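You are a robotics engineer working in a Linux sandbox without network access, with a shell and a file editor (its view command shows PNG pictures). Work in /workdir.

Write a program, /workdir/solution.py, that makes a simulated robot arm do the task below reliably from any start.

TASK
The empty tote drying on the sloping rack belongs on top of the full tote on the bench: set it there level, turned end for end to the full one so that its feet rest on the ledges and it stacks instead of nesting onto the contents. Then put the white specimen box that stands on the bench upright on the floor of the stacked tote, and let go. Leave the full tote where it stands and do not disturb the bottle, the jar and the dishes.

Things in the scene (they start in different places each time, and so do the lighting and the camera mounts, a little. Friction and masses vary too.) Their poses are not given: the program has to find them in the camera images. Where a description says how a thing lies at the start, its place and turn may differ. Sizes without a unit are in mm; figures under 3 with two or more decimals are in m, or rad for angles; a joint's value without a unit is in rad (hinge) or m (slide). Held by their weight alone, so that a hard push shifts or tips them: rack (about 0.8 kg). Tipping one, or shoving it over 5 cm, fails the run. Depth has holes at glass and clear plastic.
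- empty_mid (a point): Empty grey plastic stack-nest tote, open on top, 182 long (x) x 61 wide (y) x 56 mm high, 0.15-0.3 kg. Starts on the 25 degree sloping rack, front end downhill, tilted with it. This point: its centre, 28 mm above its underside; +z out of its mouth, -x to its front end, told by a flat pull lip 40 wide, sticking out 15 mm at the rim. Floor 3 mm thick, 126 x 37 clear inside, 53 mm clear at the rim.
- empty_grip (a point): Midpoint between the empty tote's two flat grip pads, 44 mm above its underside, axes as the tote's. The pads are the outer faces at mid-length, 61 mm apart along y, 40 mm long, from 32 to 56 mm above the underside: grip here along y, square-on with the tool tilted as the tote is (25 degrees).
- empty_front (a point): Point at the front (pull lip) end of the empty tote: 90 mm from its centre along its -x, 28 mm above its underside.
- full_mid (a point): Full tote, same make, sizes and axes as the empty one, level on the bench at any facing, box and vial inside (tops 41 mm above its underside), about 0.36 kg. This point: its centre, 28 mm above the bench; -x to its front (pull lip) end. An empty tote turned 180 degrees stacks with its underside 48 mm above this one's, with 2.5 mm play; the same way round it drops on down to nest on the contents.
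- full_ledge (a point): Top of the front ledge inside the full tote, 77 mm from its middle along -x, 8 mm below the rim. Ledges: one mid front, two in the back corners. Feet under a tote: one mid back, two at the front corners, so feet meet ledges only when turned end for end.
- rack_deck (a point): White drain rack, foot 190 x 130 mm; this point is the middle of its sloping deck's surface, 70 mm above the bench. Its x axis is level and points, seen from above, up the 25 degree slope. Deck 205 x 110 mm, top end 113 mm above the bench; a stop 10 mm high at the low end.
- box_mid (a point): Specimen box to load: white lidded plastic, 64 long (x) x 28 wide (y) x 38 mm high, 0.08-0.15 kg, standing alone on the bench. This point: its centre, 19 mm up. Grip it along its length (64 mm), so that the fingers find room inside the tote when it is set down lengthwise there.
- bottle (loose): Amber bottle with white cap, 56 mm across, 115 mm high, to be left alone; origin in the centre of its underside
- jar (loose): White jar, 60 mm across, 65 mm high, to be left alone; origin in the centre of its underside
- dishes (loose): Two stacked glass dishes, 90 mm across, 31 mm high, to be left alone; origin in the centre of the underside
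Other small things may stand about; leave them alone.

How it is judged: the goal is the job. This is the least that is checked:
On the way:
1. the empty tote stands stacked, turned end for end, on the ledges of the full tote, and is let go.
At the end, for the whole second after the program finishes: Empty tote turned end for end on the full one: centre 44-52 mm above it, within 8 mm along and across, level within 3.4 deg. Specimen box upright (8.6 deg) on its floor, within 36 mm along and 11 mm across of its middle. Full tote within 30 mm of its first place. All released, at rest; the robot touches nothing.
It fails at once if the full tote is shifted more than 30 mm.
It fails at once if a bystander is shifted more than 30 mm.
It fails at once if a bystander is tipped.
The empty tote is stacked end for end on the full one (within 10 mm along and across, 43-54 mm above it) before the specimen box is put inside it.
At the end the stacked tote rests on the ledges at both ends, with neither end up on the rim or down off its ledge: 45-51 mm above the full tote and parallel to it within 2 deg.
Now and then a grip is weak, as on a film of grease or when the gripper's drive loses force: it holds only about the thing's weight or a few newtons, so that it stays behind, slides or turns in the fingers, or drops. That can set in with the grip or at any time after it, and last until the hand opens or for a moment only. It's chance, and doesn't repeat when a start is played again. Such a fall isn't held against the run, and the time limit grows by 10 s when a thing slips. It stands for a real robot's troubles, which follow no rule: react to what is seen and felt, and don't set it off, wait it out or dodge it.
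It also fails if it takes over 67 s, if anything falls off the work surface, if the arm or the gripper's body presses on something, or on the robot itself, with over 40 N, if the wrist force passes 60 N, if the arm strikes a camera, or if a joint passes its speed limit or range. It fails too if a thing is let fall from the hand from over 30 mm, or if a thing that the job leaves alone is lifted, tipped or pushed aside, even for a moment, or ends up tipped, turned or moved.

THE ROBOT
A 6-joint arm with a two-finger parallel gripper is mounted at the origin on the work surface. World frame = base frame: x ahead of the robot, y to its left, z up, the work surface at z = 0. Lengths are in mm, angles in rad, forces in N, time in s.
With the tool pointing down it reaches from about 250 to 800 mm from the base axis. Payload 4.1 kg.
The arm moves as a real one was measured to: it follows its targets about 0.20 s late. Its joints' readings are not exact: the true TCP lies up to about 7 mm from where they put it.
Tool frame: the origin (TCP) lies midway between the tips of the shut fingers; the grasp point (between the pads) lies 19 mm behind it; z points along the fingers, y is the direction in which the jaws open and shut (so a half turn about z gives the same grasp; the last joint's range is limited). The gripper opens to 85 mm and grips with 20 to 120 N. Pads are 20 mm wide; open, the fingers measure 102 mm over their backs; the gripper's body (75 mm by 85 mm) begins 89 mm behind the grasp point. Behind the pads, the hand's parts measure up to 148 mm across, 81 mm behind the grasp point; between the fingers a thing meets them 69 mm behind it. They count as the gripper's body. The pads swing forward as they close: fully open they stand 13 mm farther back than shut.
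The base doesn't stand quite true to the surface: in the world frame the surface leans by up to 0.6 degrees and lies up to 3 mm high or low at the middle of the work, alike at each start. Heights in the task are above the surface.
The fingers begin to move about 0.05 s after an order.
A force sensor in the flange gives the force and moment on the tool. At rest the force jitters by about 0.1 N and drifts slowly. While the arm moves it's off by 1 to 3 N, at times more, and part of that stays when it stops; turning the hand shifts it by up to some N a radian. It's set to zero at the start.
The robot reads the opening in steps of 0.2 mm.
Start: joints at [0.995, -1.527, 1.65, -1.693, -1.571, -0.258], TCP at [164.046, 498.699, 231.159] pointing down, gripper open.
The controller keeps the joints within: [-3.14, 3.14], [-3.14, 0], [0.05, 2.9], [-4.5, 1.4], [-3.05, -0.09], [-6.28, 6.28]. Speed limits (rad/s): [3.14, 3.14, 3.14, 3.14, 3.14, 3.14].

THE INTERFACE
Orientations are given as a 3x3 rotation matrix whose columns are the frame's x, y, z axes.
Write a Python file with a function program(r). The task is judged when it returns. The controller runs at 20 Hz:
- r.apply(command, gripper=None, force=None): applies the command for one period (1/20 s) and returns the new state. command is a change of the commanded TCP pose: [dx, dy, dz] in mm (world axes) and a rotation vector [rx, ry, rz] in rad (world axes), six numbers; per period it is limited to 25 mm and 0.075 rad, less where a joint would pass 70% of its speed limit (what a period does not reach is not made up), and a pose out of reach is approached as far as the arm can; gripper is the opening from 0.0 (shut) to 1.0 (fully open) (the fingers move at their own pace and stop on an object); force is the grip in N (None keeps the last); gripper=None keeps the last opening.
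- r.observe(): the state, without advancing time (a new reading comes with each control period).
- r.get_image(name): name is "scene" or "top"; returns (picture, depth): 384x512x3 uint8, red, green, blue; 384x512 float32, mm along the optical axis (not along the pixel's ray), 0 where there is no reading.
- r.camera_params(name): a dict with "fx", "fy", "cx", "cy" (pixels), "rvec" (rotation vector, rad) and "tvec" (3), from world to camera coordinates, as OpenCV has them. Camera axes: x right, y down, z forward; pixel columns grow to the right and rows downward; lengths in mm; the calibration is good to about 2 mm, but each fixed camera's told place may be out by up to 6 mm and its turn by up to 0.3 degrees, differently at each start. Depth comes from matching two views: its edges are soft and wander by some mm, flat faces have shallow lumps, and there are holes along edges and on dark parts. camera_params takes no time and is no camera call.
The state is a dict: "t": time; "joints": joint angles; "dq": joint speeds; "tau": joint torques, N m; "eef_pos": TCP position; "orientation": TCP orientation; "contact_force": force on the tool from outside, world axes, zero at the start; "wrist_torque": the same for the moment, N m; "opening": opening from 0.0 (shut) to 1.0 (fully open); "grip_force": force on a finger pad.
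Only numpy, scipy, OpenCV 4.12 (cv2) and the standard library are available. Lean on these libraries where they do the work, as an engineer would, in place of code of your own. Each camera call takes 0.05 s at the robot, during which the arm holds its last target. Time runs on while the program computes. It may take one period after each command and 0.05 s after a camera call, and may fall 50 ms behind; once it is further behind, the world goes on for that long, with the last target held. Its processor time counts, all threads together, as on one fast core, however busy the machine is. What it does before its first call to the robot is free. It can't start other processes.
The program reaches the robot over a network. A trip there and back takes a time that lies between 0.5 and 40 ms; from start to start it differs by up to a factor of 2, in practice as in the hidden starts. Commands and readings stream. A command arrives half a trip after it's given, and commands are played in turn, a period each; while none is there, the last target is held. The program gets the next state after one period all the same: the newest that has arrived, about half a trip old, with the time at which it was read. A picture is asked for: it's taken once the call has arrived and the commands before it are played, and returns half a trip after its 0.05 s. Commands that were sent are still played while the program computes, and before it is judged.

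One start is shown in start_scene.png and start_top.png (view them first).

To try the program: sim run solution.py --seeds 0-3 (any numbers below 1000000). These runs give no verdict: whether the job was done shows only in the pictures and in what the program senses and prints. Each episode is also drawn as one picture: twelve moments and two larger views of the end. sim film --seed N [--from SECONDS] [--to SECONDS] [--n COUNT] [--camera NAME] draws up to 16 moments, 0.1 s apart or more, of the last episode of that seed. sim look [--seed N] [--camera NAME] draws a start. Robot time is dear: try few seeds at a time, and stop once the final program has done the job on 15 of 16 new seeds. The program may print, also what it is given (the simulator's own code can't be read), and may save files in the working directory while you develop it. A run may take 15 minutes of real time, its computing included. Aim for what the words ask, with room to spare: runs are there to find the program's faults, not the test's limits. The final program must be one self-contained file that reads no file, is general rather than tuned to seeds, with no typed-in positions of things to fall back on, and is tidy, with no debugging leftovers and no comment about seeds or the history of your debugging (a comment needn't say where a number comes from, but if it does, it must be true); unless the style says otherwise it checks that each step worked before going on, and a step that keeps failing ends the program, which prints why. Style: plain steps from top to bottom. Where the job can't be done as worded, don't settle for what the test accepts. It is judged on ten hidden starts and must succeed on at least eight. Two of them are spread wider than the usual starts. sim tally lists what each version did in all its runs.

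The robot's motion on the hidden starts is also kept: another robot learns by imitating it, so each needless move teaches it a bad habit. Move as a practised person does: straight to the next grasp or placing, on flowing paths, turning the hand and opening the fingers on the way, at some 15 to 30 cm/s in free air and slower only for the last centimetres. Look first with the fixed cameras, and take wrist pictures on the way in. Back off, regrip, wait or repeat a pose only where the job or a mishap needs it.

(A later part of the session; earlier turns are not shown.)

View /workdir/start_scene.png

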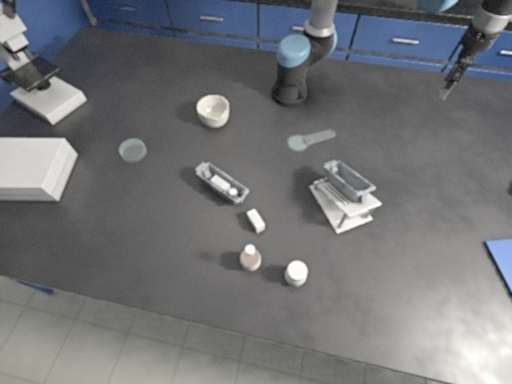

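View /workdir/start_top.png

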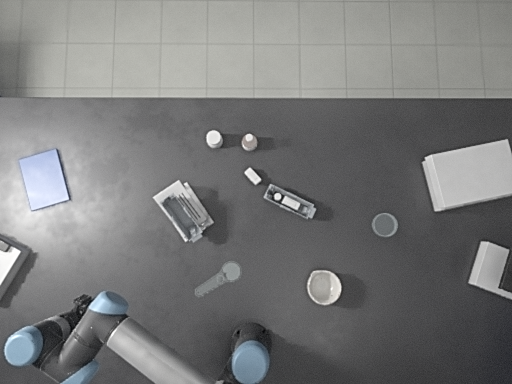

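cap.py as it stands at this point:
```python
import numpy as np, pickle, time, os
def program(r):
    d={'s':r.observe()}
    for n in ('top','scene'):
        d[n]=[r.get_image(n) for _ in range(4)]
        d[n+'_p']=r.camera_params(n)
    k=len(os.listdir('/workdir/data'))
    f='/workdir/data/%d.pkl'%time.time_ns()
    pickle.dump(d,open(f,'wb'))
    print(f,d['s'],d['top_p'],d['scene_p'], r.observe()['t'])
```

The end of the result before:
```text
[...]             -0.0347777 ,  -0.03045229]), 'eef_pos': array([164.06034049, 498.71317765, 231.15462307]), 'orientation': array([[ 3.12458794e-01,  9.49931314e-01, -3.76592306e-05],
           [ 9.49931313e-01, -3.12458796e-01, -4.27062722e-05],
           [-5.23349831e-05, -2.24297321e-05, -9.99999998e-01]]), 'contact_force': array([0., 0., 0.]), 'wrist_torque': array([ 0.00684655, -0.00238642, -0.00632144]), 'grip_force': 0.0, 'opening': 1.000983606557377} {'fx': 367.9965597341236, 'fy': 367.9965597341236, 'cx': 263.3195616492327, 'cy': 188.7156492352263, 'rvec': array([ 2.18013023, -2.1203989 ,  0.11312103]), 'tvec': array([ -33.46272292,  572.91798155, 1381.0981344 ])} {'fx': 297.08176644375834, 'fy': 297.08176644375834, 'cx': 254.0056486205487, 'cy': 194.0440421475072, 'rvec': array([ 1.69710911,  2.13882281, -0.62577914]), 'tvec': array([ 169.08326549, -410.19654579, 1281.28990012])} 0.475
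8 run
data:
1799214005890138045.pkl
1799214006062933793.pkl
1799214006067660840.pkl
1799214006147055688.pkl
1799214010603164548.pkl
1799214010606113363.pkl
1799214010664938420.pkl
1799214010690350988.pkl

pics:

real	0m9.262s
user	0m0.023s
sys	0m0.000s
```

```bash
cd /workdir; cat > v.py <<'E'
import numpy as np, cv2, pickle, glob
F=sorted(glob.glob('data/*.pkl'))
def cloud(dep,p):
    R=cv2.Rodrigues(np.array(p['rvec']))[0]; t=np.array(p['tvec'])
    v,u=np.mgrid[:384,:512]
    X=np.stack([(u-p['cx'])/p['fx']*dep,(v-p['cy'])/p['fy']*dep,dep],-1)
    return (X-t)@R
if __name__=='__main__':
  rows=[]
  for i,f in enumerate(F):
    d=pickle.load(open(f,'rb'))
    row=[]
    for n in('top','scene'):
        p=d[n+'_p'];R=cv2.Rodrigues(np.array(p['rvec']))[0]
        print(n,-R.T@p['tvec'])
        im=d[n][0][0][...,::-1]; dep=d[n][0][1]
        P=cloud(dep,p)
        h=cv2.applyColorMap(np.clip((P[...,2]+20)*255/160,0,255).astype(np.uint8),cv2.COLORMAP_TURBO);h[dep==0]=0
        sl=(slice(110,320),slice(110,400)) if n=='top' else (slice(100,310),slice(130,420))
        row.append(np.hstack([im[sl],h[sl]]))
    cv2.imwrite(f'pics/d{i}.png',cv2.resize(np.vstack(row),None,fx=3,fy=3,interpolation=cv2.INTER_NEAREST))
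    rows.append(np.hstack([d['top'][0][0][sl][...,::-1]*0+d['top'][0][0][110:320,110:400,::-1],d['scene'][0][0][sl][...,::-1]]))
  cv2.imwrite('pics/all.png',cv2.resize(np.hstack([np.vstack(rows[:4]),np.vstack(rows[4:8])]),None,fx=1.6,fy=1.6))
E
python3 v.py
```

View /workdir/pics/all.png

View /workdir/pics/d3.png

```text
top [ 428.02266525  -34.64923817 1462.66241648]
scene [1066.78975902   84.78670656  890.73358698]
top [ 413.95047139  -18.65625272 1464.13203125]
scene [1066.95327529  101.62347082  888.60655467]
top [ 402.63909778  -35.10211499 1457.25760398]
scene [1051.30487524   70.49959723  866.91363851]
top [ 420.89265177  -45.26520213 1435.38449111]
scene [1048.34214955   94.01621705  903.84792753]
top [ 414.3421768   -23.81493726 1446.98536816]
scene [1054.69991009   81.14579295  891.13469517]
top [ 405.19394599  -47.43376364 1458.25980925]
scene [1063.45947394  109.77726598  890.93706912]
top [ 401.62246406  -43.88538372 1439.98621303]
scene [1040.42313041   78.72272102  865.95416039]
top [ 441.23069824  -49.77557359 1449.04201336]
scene [1050.23970663   86.51668315  896.81432818]
```

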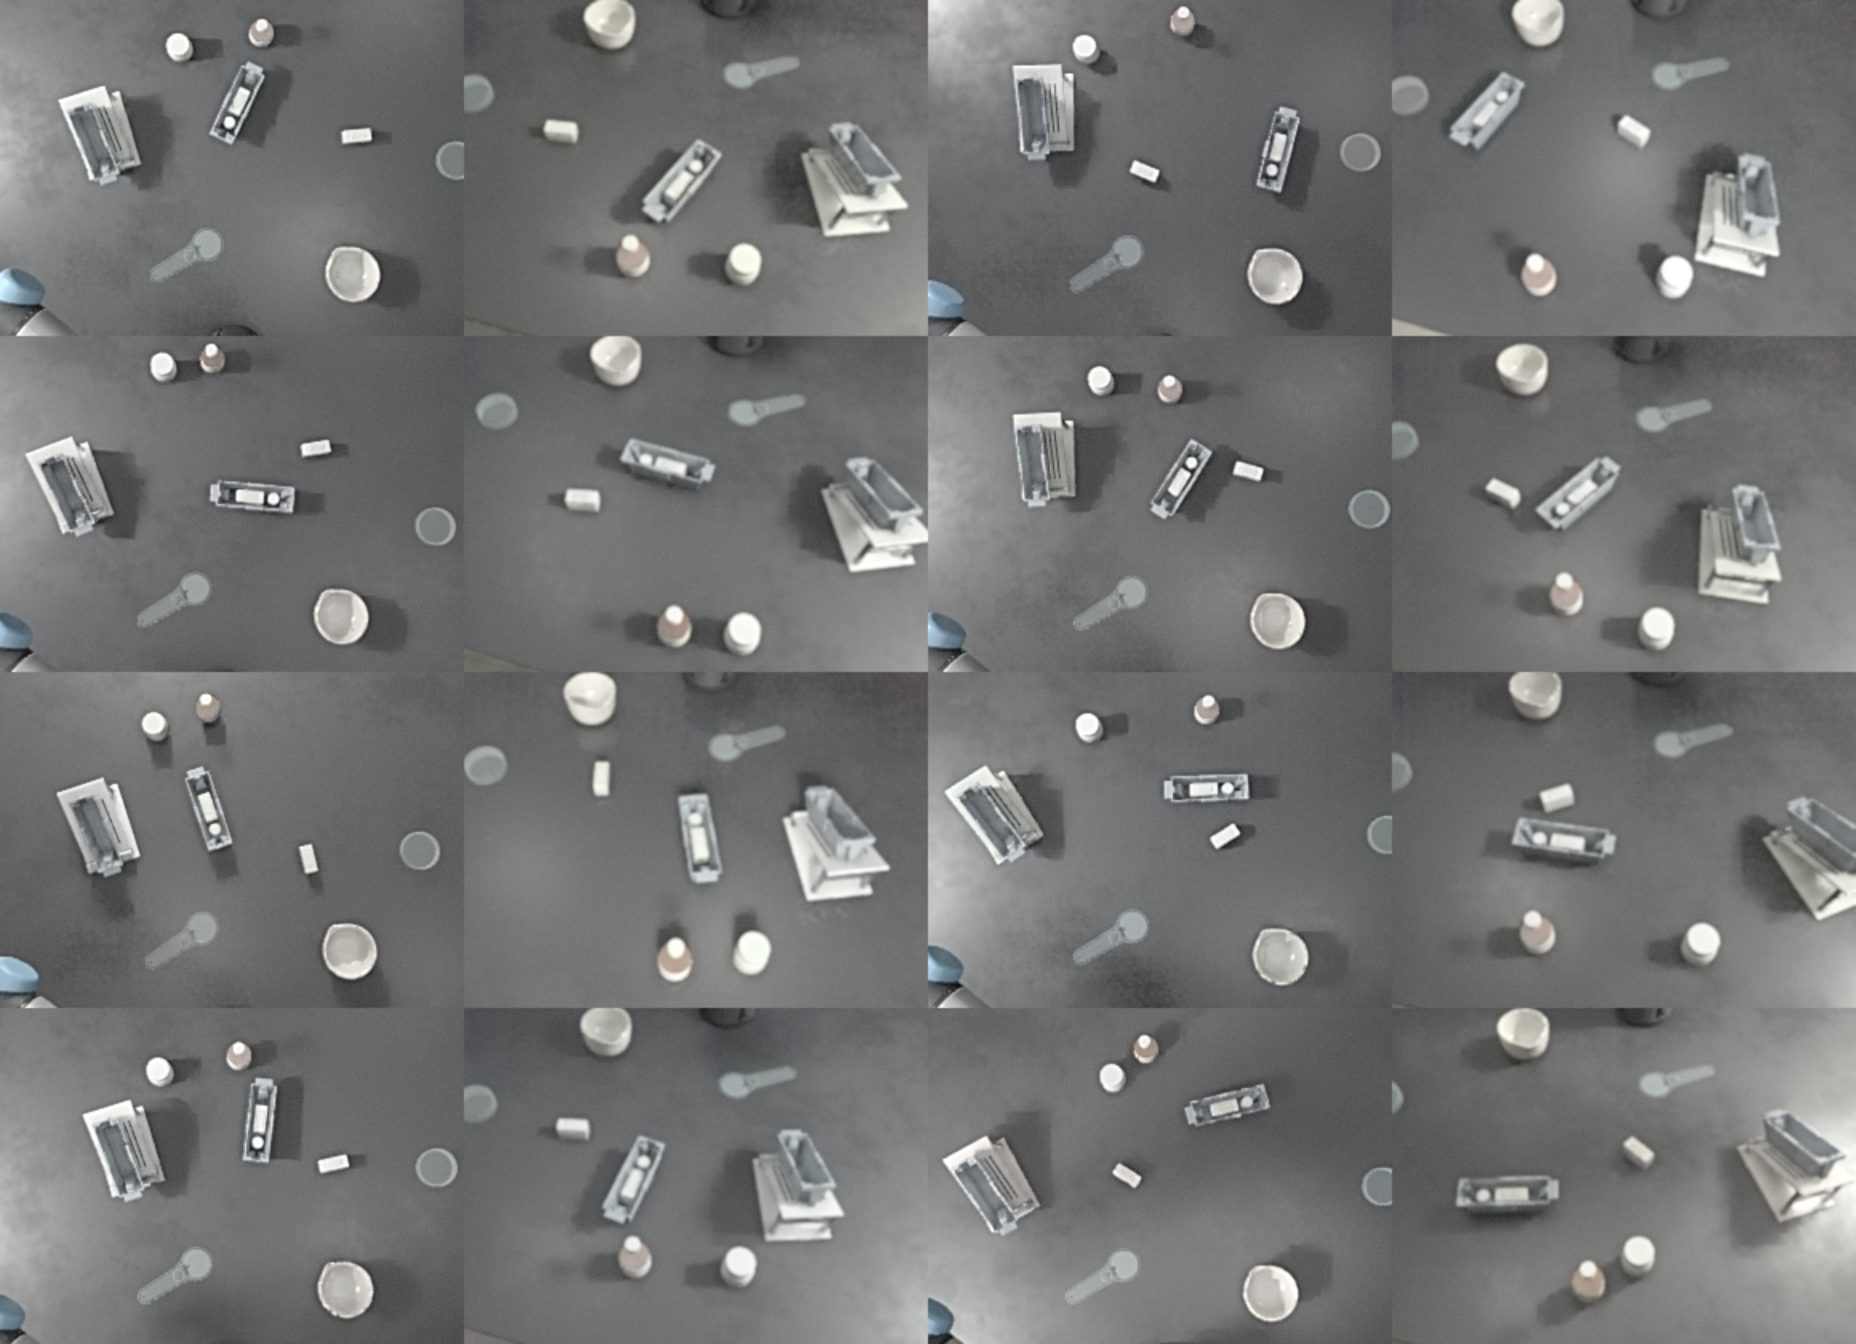

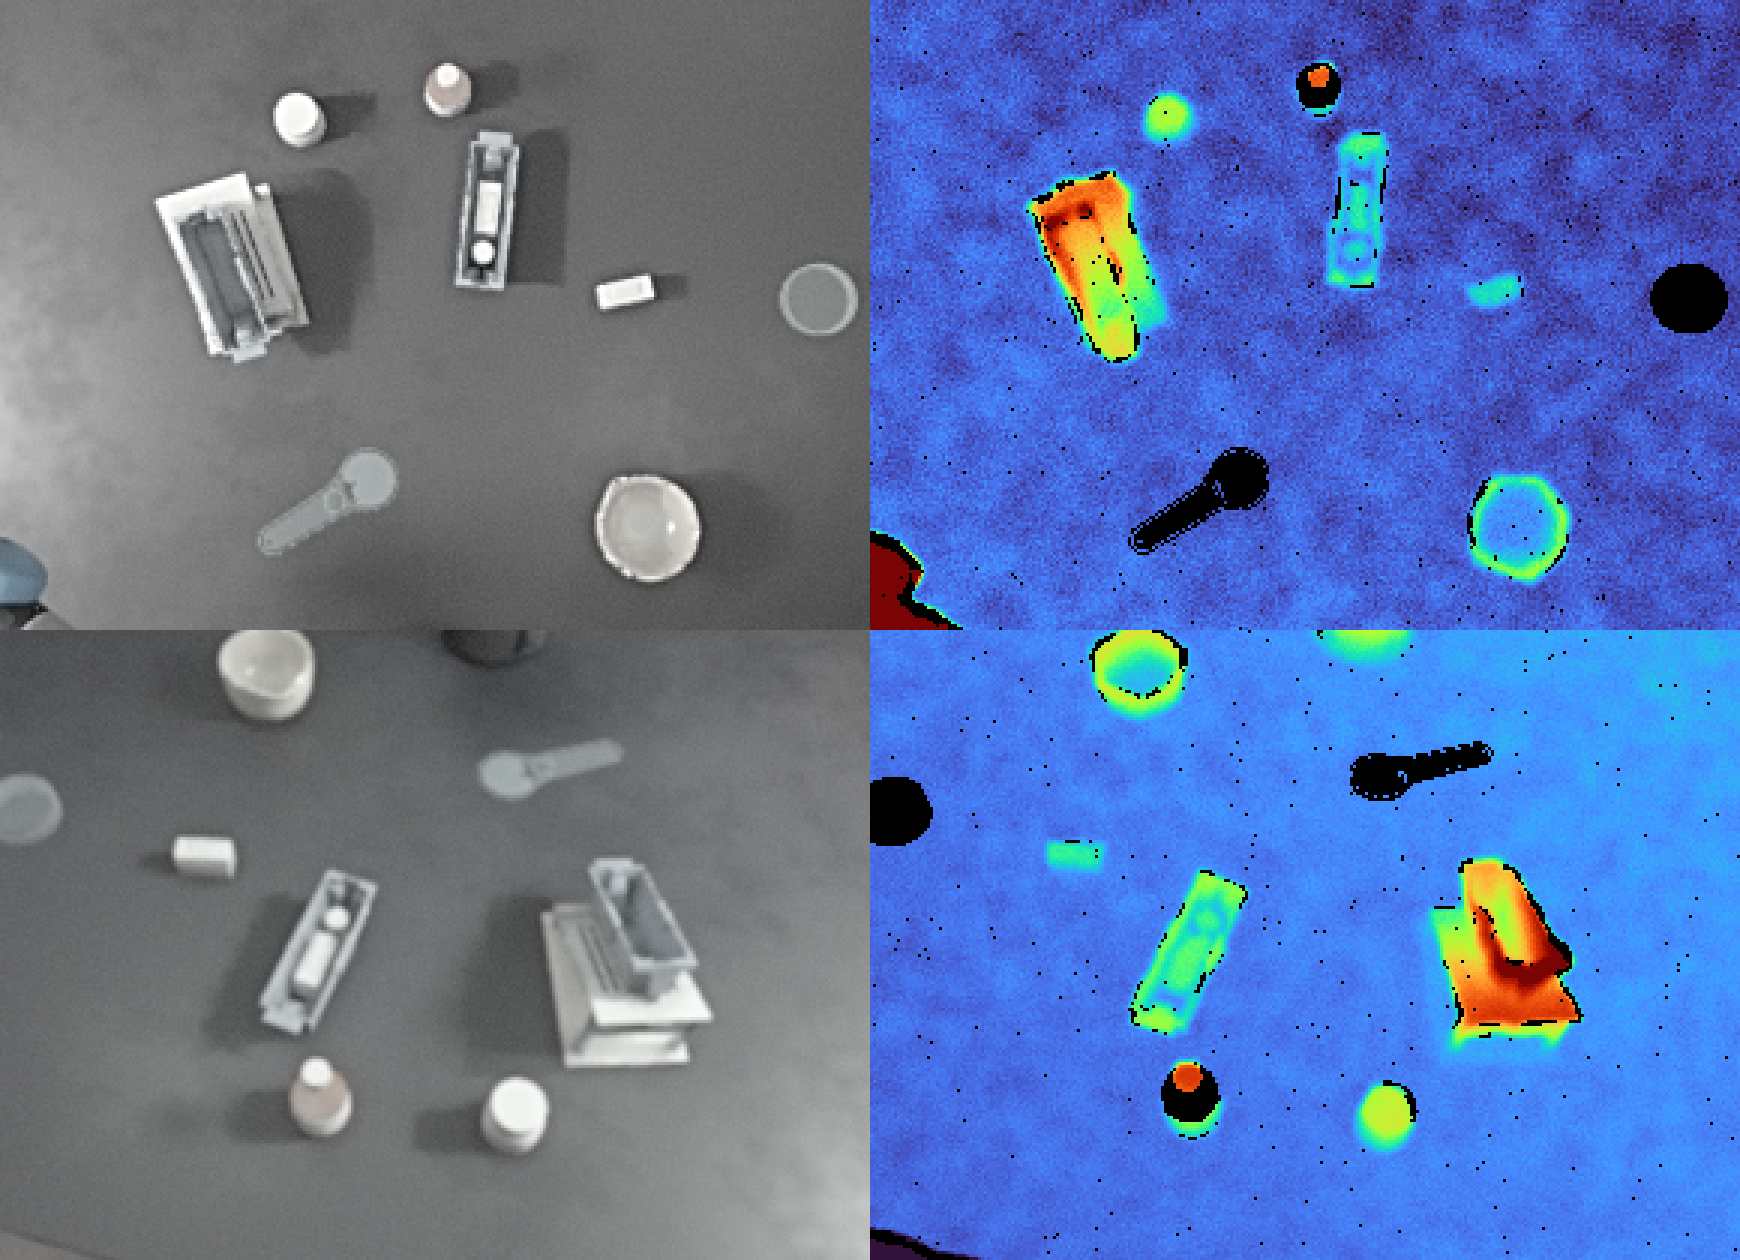

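```bash
cd /workdir; cat > v2.py <<'E'
from v import *
from scipy import ndimage as ni
tiles=[]
pos={0:[(258,174),(170,196)],3:[(272,180),(185,202)],5:[(284,183),(150,200)],2:[(268,210),(152,205)]}
def proj(X,p):
    R=cv2.Rodrigues(np.array(p['rvec']))[0]; c=R@X+p['tvec']; return p['fx']*c[0]/c[2]+p['cx'],p['fy']*c[1]/c[2]+p['cy']
pos[6]=pos.pop(5); 
for i,l in [(0,pos[0]),(3,pos[3]),(1,[(268,210),(152,205)])]:
    d=pickle.load(open(F[i],'rb'))
    row=[]
    for (u,v),z in zip(l,(50,120)):
        P=cloud(np.full((384,512),1450.-z),d['top_p'])[v,u]
        for n in('top','scene'):
            im=np.mean([x[0] for x in d[n]],0)[...,::-1]
            a,b=map(int,proj(P,d[n+'_p']))
            row.append(cv2.resize(im[b-36:b+36,a-36:a+36],None,fx=6.5,fy=6.5,interpolation=cv2.INTER_CUBIC))
    tiles.append(np.hstack(row))
    print([np.std(d[n][0][0].astype(float)-d[n][1][0])/1.41 for n in('top','scene')],[np.median(abs(d[n][0][1]-d[n][1][1])) for n in('top','scene')])
cv2.imwrite('pics/z.png',np.vstack(tiles))
E
python3 v2.py; sim look --seed 0; sim look --seed 0 --camera foo
```

View /workdir/pics/z.png

```text
[np.float64(2.1503360065182937), np.float64(2.0838314557224007)] [np.float32(3.788269), np.float32(2.4240723)]
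[np.float64(2.065587231762656), np.float64(2.008852378103563)] [np.float32(3.7565918), np.float32(2.4082642)]
[np.float64(2.1436859953043745), np.float64(2.0552956368481174)] [np.float32(3.847412), np.float32(2.4666138)]
picture: /workdir/pics/look_1.png
[ WARN:0@0.259] global loadsave.cpp:1063 imwrite_ Unsupported depth image for selected encoder is fallbacked to CV_8U.
refused: cameras: scene, top
```

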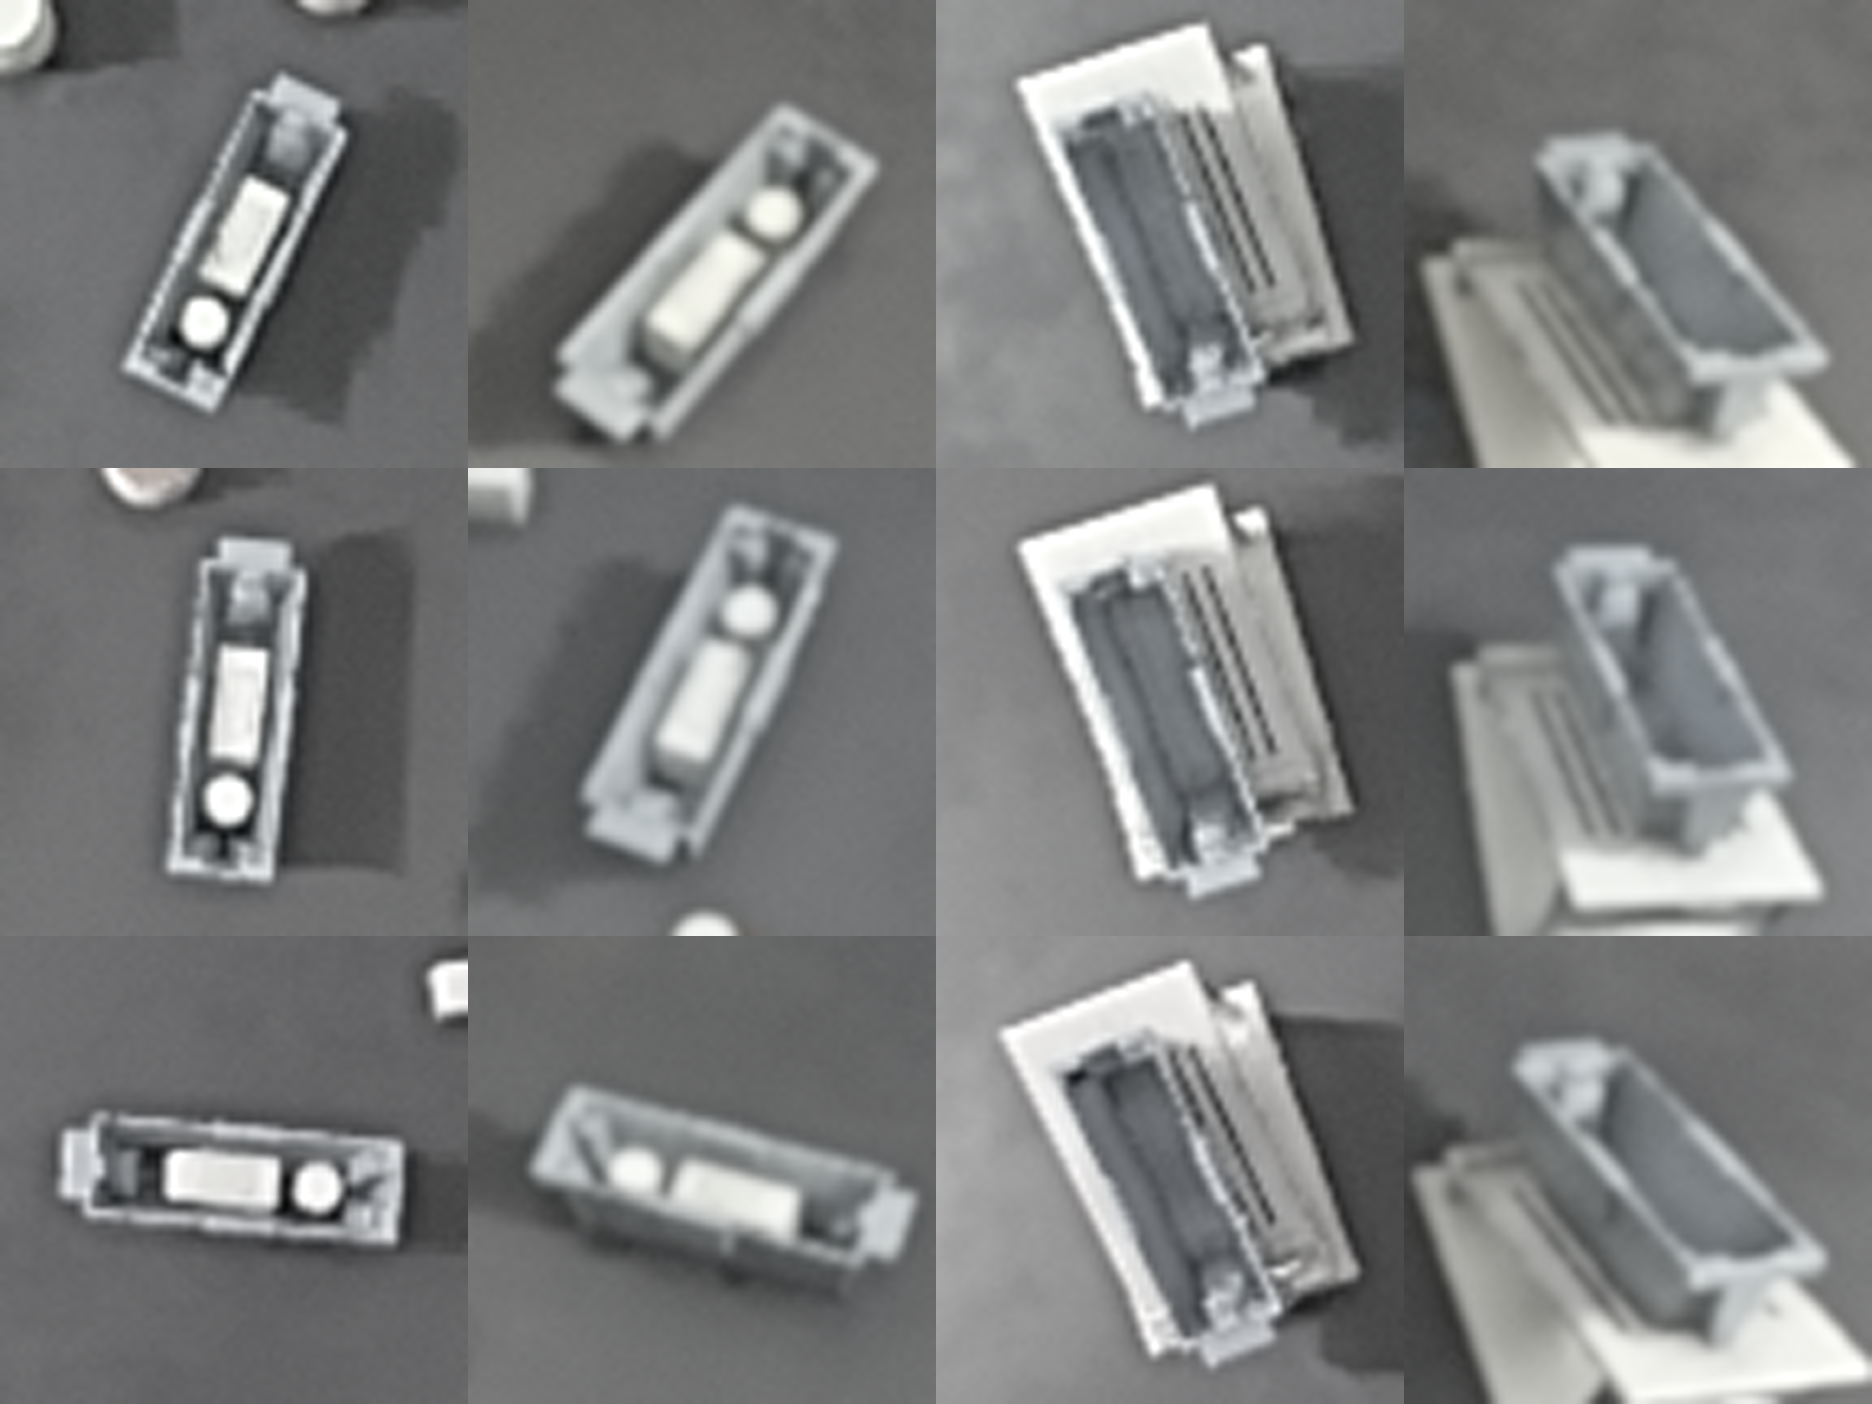

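```bash
cd /workdir; sed -i 's/^    print.*//' cap.py; sim run cap.py --seeds 8-31 >/dev/null; cat > v3.py <<'E'
from v import *
res={'top':[],'scene':[]}
out={'top':[],'scene':[]}
for i,f in enumerate(F):
    d=pickle.load(open(f,'rb'));s=''
    for n in('top','scene'):
        D=np.array([x[1] for x in d[n]]);D=np.where((D>0).all(0),D.mean(0),0)
        P=cloud(D,d[n+'_p'])
        m=(D>0)&(P[...,0]>150)&(P[...,0]<850)&(abs(P[...,1])<500)&(abs(P[...,2])<30)
        Q=P[m];A=np.c_[Q[:,0]-500,Q[:,1],np.ones(len(Q))];k=np.ones(len(Q),bool)
        for _ in range(4):
            c=np.linalg.lstsq(A[k],Q[k,2],rcond=None)[0];e=Q[:,2]-A@c;k=abs(e)<2.5*e[k].std()
        s+=f' {n} {np.degrees(c[0]):.2f} {np.degrees(c[1]):.2f} {c[2]:.1f} sd {e[k].std():.1f}'
        out[n].append([np.degrees(c[0]),np.degrees(c[1]),c[2]])
        res[n].append(np.where(D>0,P[...,2]-c[0]*(P[...,0]-500)-c[1]*P[...,1]-c[2],0))
    print(i,s)
for n in out: print(n,np.mean(out[n],0),np.std(out[n],0))
im=np.vstack([np.hstack([np.median(res[n],0),res[n][0],res[n][1]]) for n in res])
cv2.imwrite('pics/z.png',cv2.applyColorMap(np.clip(im*12+128,0,255).astype(np.uint8),cv2.COLORMAP_TURBO))
t=[pickle.load(open(f,'rb'))['top'][0][0][100:310,100:410,::-1] for f in F[8:32]]
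cv2.imwrite('pics/all.png',np.vstack([np.hstack(t[i:i+6]) for i in range(0,24,6)]))
E
python3 v3.py
```

View /workdir/pics/z.png

View /workdir/pics/all.png

```text
0  top -0.40 0.05 7.5 sd 2.4 scene -0.25 0.15 0.6 sd 1.4
1  top -0.19 0.25 9.9 sd 2.5 scene -0.38 0.49 -2.6 sd 1.4
2  top -0.55 0.48 3.0 sd 2.5 scene -0.34 0.33 -2.4 sd 1.4
3  top -0.36 0.30 -3.6 sd 2.4 scene -0.59 0.49 5.5 sd 1.4
4  top -0.41 0.29 5.0 sd 2.5 scene -0.49 0.06 10.7 sd 1.4
5  top -0.45 0.35 -4.3 sd 2.5 scene -0.59 0.19 6.2 sd 1.4
6  top -0.16 0.24 1.7 sd 2.4 scene -0.51 0.30 1.2 sd 1.3
7  top -0.35 0.13 6.0 sd 2.3 scene -0.21 0.33 1.1 sd 1.4
8  top -0.47 0.18 8.7 sd 2.4 scene -0.17 0.07 -2.1 sd 1.4
9  top -0.56 0.19 4.6 sd 2.5 scene -0.51 0.20 -0.4 sd 1.4
10  top -0.32 0.22 4.9 sd 2.5 scene -0.28 0.52 -1.8 sd 1.4
11  top -0.43 0.49 5.3 sd 2.4 scene -0.19 0.43 2.2 sd 1.4
12  top -0.30 0.41 5.0 sd 2.4 scene -0.15 0.09 2.6 sd 1.4
13  top -0.33 0.11 4.8 sd 2.4 scene -0.29 0.50 -2.9 sd 1.4
14  top -0.03 0.38 8.9 sd 2.4 scene -0.25 0.27 -1.0 sd 1.4
15  top -0.55 0.36 7.3 sd 2.5 scene -0.26 0.48 -1.4 sd 1.4
16  top -0.57 0.35 -0.4 sd 2.5 scene -0.20 0.24 -0.0 sd 1.4
17  top -0.35 0.01 -3.1 sd 2.5 scene -0.31 0.41 -1.5 sd 1.4
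18  top -0.43 0.45 -2.7 sd 2.5 scene -0.16 0.42 -3.8 sd 1.4
19  top -0.24 0.28 4.8 sd 2.4 scene -0.53 0.31 0.4 sd 1.4
20  top -0.53 -0.03 9.2 sd 2.5 scene -0.19 0.18 1.0 sd 1.4
21  top -0.20 0.45 11.9 sd 2.4 scene -0.23 0.40 9.7 sd 1.3
22  top -0.34 0.31 2.9 sd 2.4 scene -0.51 0.32 2.2 sd 1.4
23  top -0.34 0.38 2.6 sd 2.4 scene -0.19 0.33 1.4 sd 1.3
24  top -0.51 0.31 -5.1 sd 2.5 scene -0.38 0.03 0.8 sd 1.3
25  top -0.47 0.39 -2.1 sd 2.5 scene -0.40 0.36 0.7 sd 1.3
26  top -0.52 0.18 -1.2 sd 2.5 scene -0.38 0.24 -4.2 sd 1.4
27  top -0.44 -0.13 -3.3 sd 2.6 scene -0.35 0.24 -6.7 sd 1.4
28  top -0.39 0.28 7.4 sd 2.5 scene -0.47 0.36 -1.6 sd 1.4
29  top -0.42 0.21 -3.9 sd 2.5 scene -0.30 0.10 -1.4 sd 1.4
30  top -0.53 0.24 -3.8 sd 2.3 scene -0.29 0.24 -1.2 sd 1.4
31  top -0.19 0.35 1.9 sd 2.5 scene -0.40 0.25 1.2 sd 1.4
top [-0.38539182  0.26472923  2.79623687] [0.13063627 0.14587045 4.83059691]
scene [-0.33565365  0.29151394  0.38569126] [0.13032461 0.13733287 3.59503536]
```

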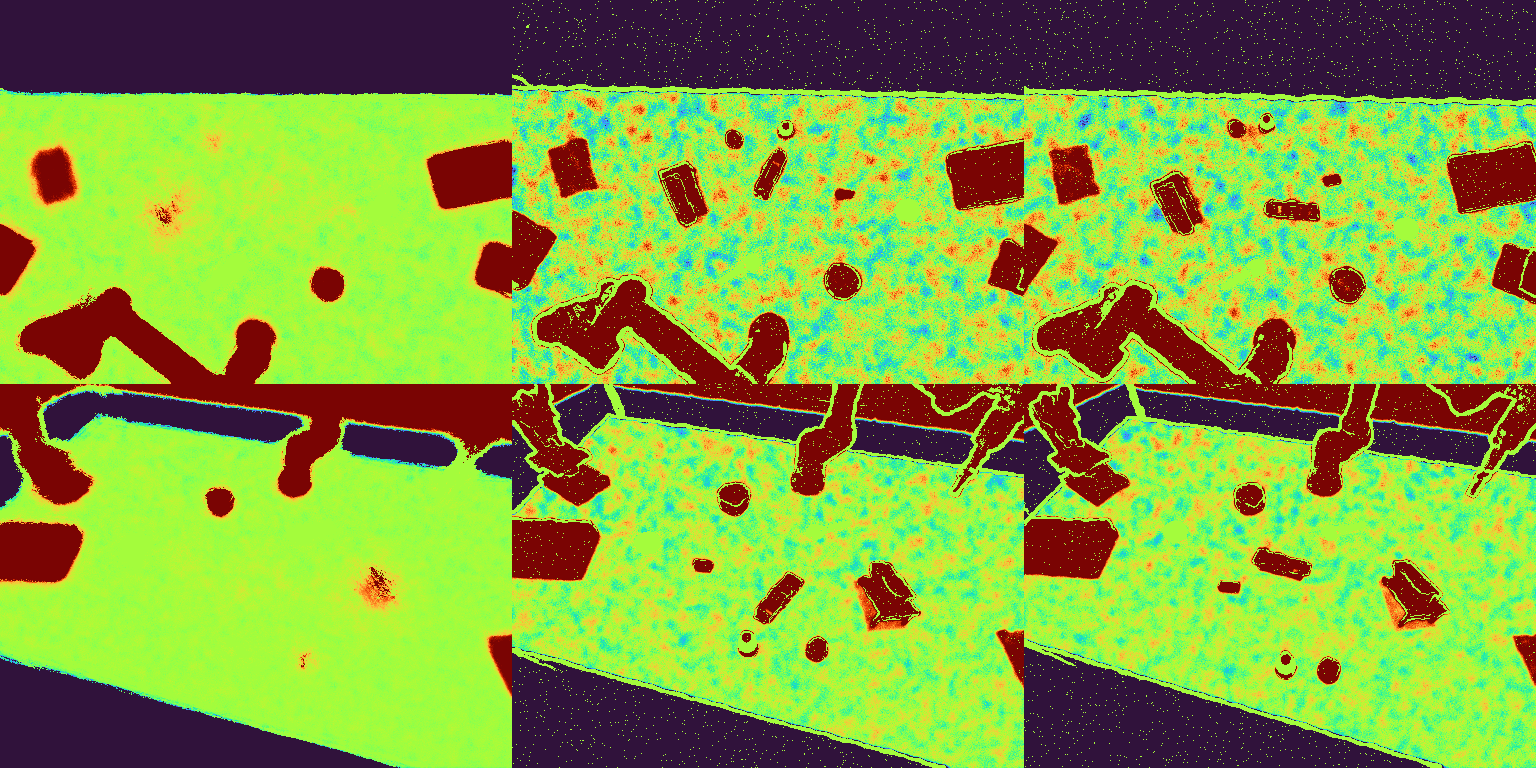

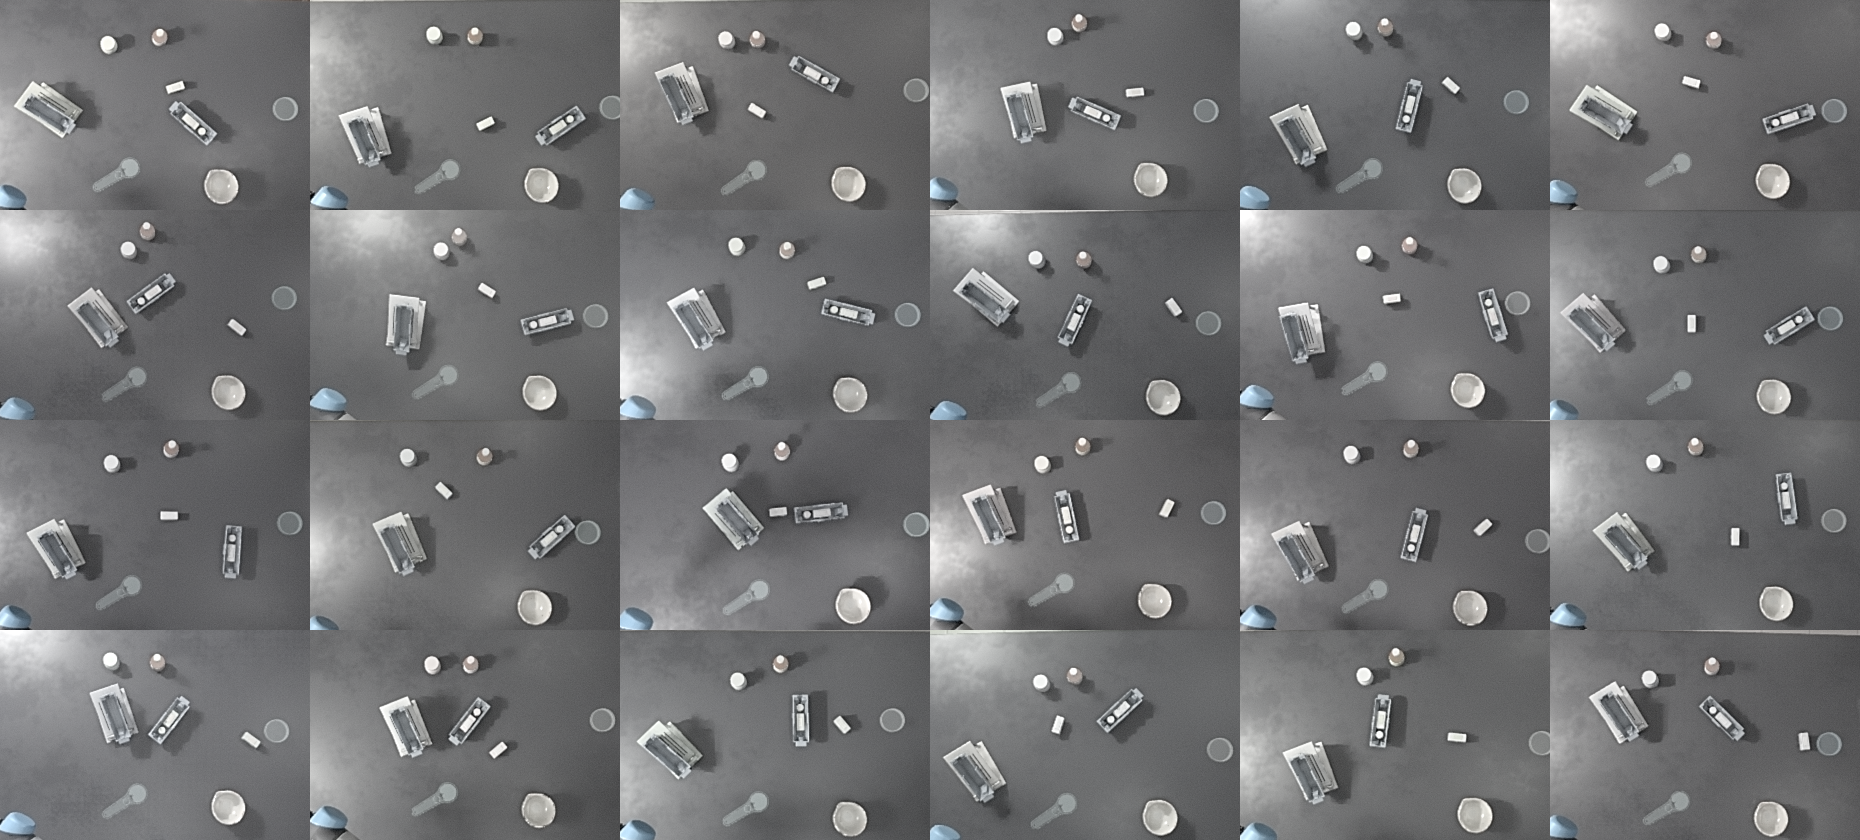

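```bash
cd /workdir; cat > p1.py <<'E'
import numpy as np, cv2, pickle, glob, time
from scipy.spatial.transform import Rotation as Rot
from scipy import ndimage as ni
F=sorted(glob.glob('data/*.pkl'))
UP=np.array([0,0,1.])
class Cam:
    def __init__(s,p):
        s.f=np.array([p['fx'],p['fy']]);s.c=np.array([p['cx'],p['cy']])
        s.R=Rot.from_rotvec(p['rvec']).as_matrix(); s.o=-s.R.T@p['tvec']
        v,u=np.mgrid[:384,:512]
        s.rays=np.dstack([(u-s.c[0])/s.f[0],(v-s.c[1])/s.f[1],np.ones(u.shape)]).astype(np.float32)
    def cloud(s,D): return (s.rays*D[...,None])@s.R.astype(np.float32)+s.o.astype(np.float32)
    def project(s,X):
        c=(X-s.o)@s.R.T; return c[...,:2]/c[...,2:]*s.f+s.c
def avg(fr):
    D=np.array([x[1] for x in fr]);n=(D>0).sum(0)
    return np.mean([x[0] for x in fr],0,dtype=np.float32),(D.sum(0)/np.maximum(n,1)).astype(np.float32)
def plane(c,D):
    P=c.cloud(D)[::3,::3].reshape(-1,3).astype(float)
    Q=P[(P[:,0]>150)&(P[:,0]<850)&(abs(P[:,1])<500)&(abs(P[:,2])<30)]
    A=np.c_[Q[:,0]-500,Q[:,1],np.ones(len(Q))];k=np.ones(len(Q),bool)
    for _ in range(4):
        co=np.linalg.lstsq(A[k],Q[k,2],rcond=None)[0];e=Q[:,2]-A@co;k=abs(e)<2.5*e[k].std()
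    n=np.array([-co[0],-co[1],1]);return n/np.linalg.norm(n),np.array([500,0,co[2]])
MID=np.array([500.,0,0])
def setup(d):
    cams={n:Cam(d[n+'_p']) for n in('top','scene')}
    V={n:avg(d[n]) for n in cams}
    pl={n:plane(cams[n],V[n][1]) for n in cams}
    nb=sum(p[0] for p in pl.values());nb/=np.linalg.norm(nb)
    B=Rot.from_rotvec(np.cross(nb,UP))
    for n,c in cams.items():
        nn,p=pl[n];h=(c.o-p)@nn
        c.R=c.R@Rot.from_rotvec(np.cross(nn,UP)).as_matrix().T
        c.o=B.apply(c.o-MID)+MID;c.o[2]=h
    return cams,V,B
G=4.;X0,Y0=100,-600;NX,NY=210,300
def hmap(c,D):
    Dm=cv2.resize(D,None,fx=2,fy=2,interpolation=cv2.INTER_NEAREST)
    P=c.cloud(D)[D>0]
    i=np.round((P[:,0]-X0)/G).astype(int);j=np.round((P[:,1]-Y0)/G).astype(int)
    k=(i>=0)&(i<NX)&(j>=0)&(j<NY)&(P[:,2]<220)
    H=np.full((NX,NY),-99,np.float32);np.maximum.at(H,(i[k],j[k]),P[k,2])
    H=np.where(H<-90,cv2.dilate(H,np.ones((3,3))),H)
    return H
if __name__=='__main__':
    rows=[]
    for i in (0,3,22,25):
        cams,V,B=setup(pickle.load(open(F[i],'rb')))
        a,b=[hmap(cams[n],V[n][1]) for n in cams]
        m=np.where((a>-90)&(b>-90),(a+b)/2,np.maximum(a,b))
        rows.append(np.hstack([x[50:180,50:270] for x in(a,b,m)]))
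    im=np.vstack(rows)
    cv2.imwrite('pics/z.png',cv2.resize(cv2.applyColorMap(np.clip((im+15)*1.5,0,255).astype(np.uint8),cv2.COLORMAP_TURBO),None,fx=2.8,fy=2.8,interpolation=0))
E
python3 p1.py
```

View /workdir/pics/z.png

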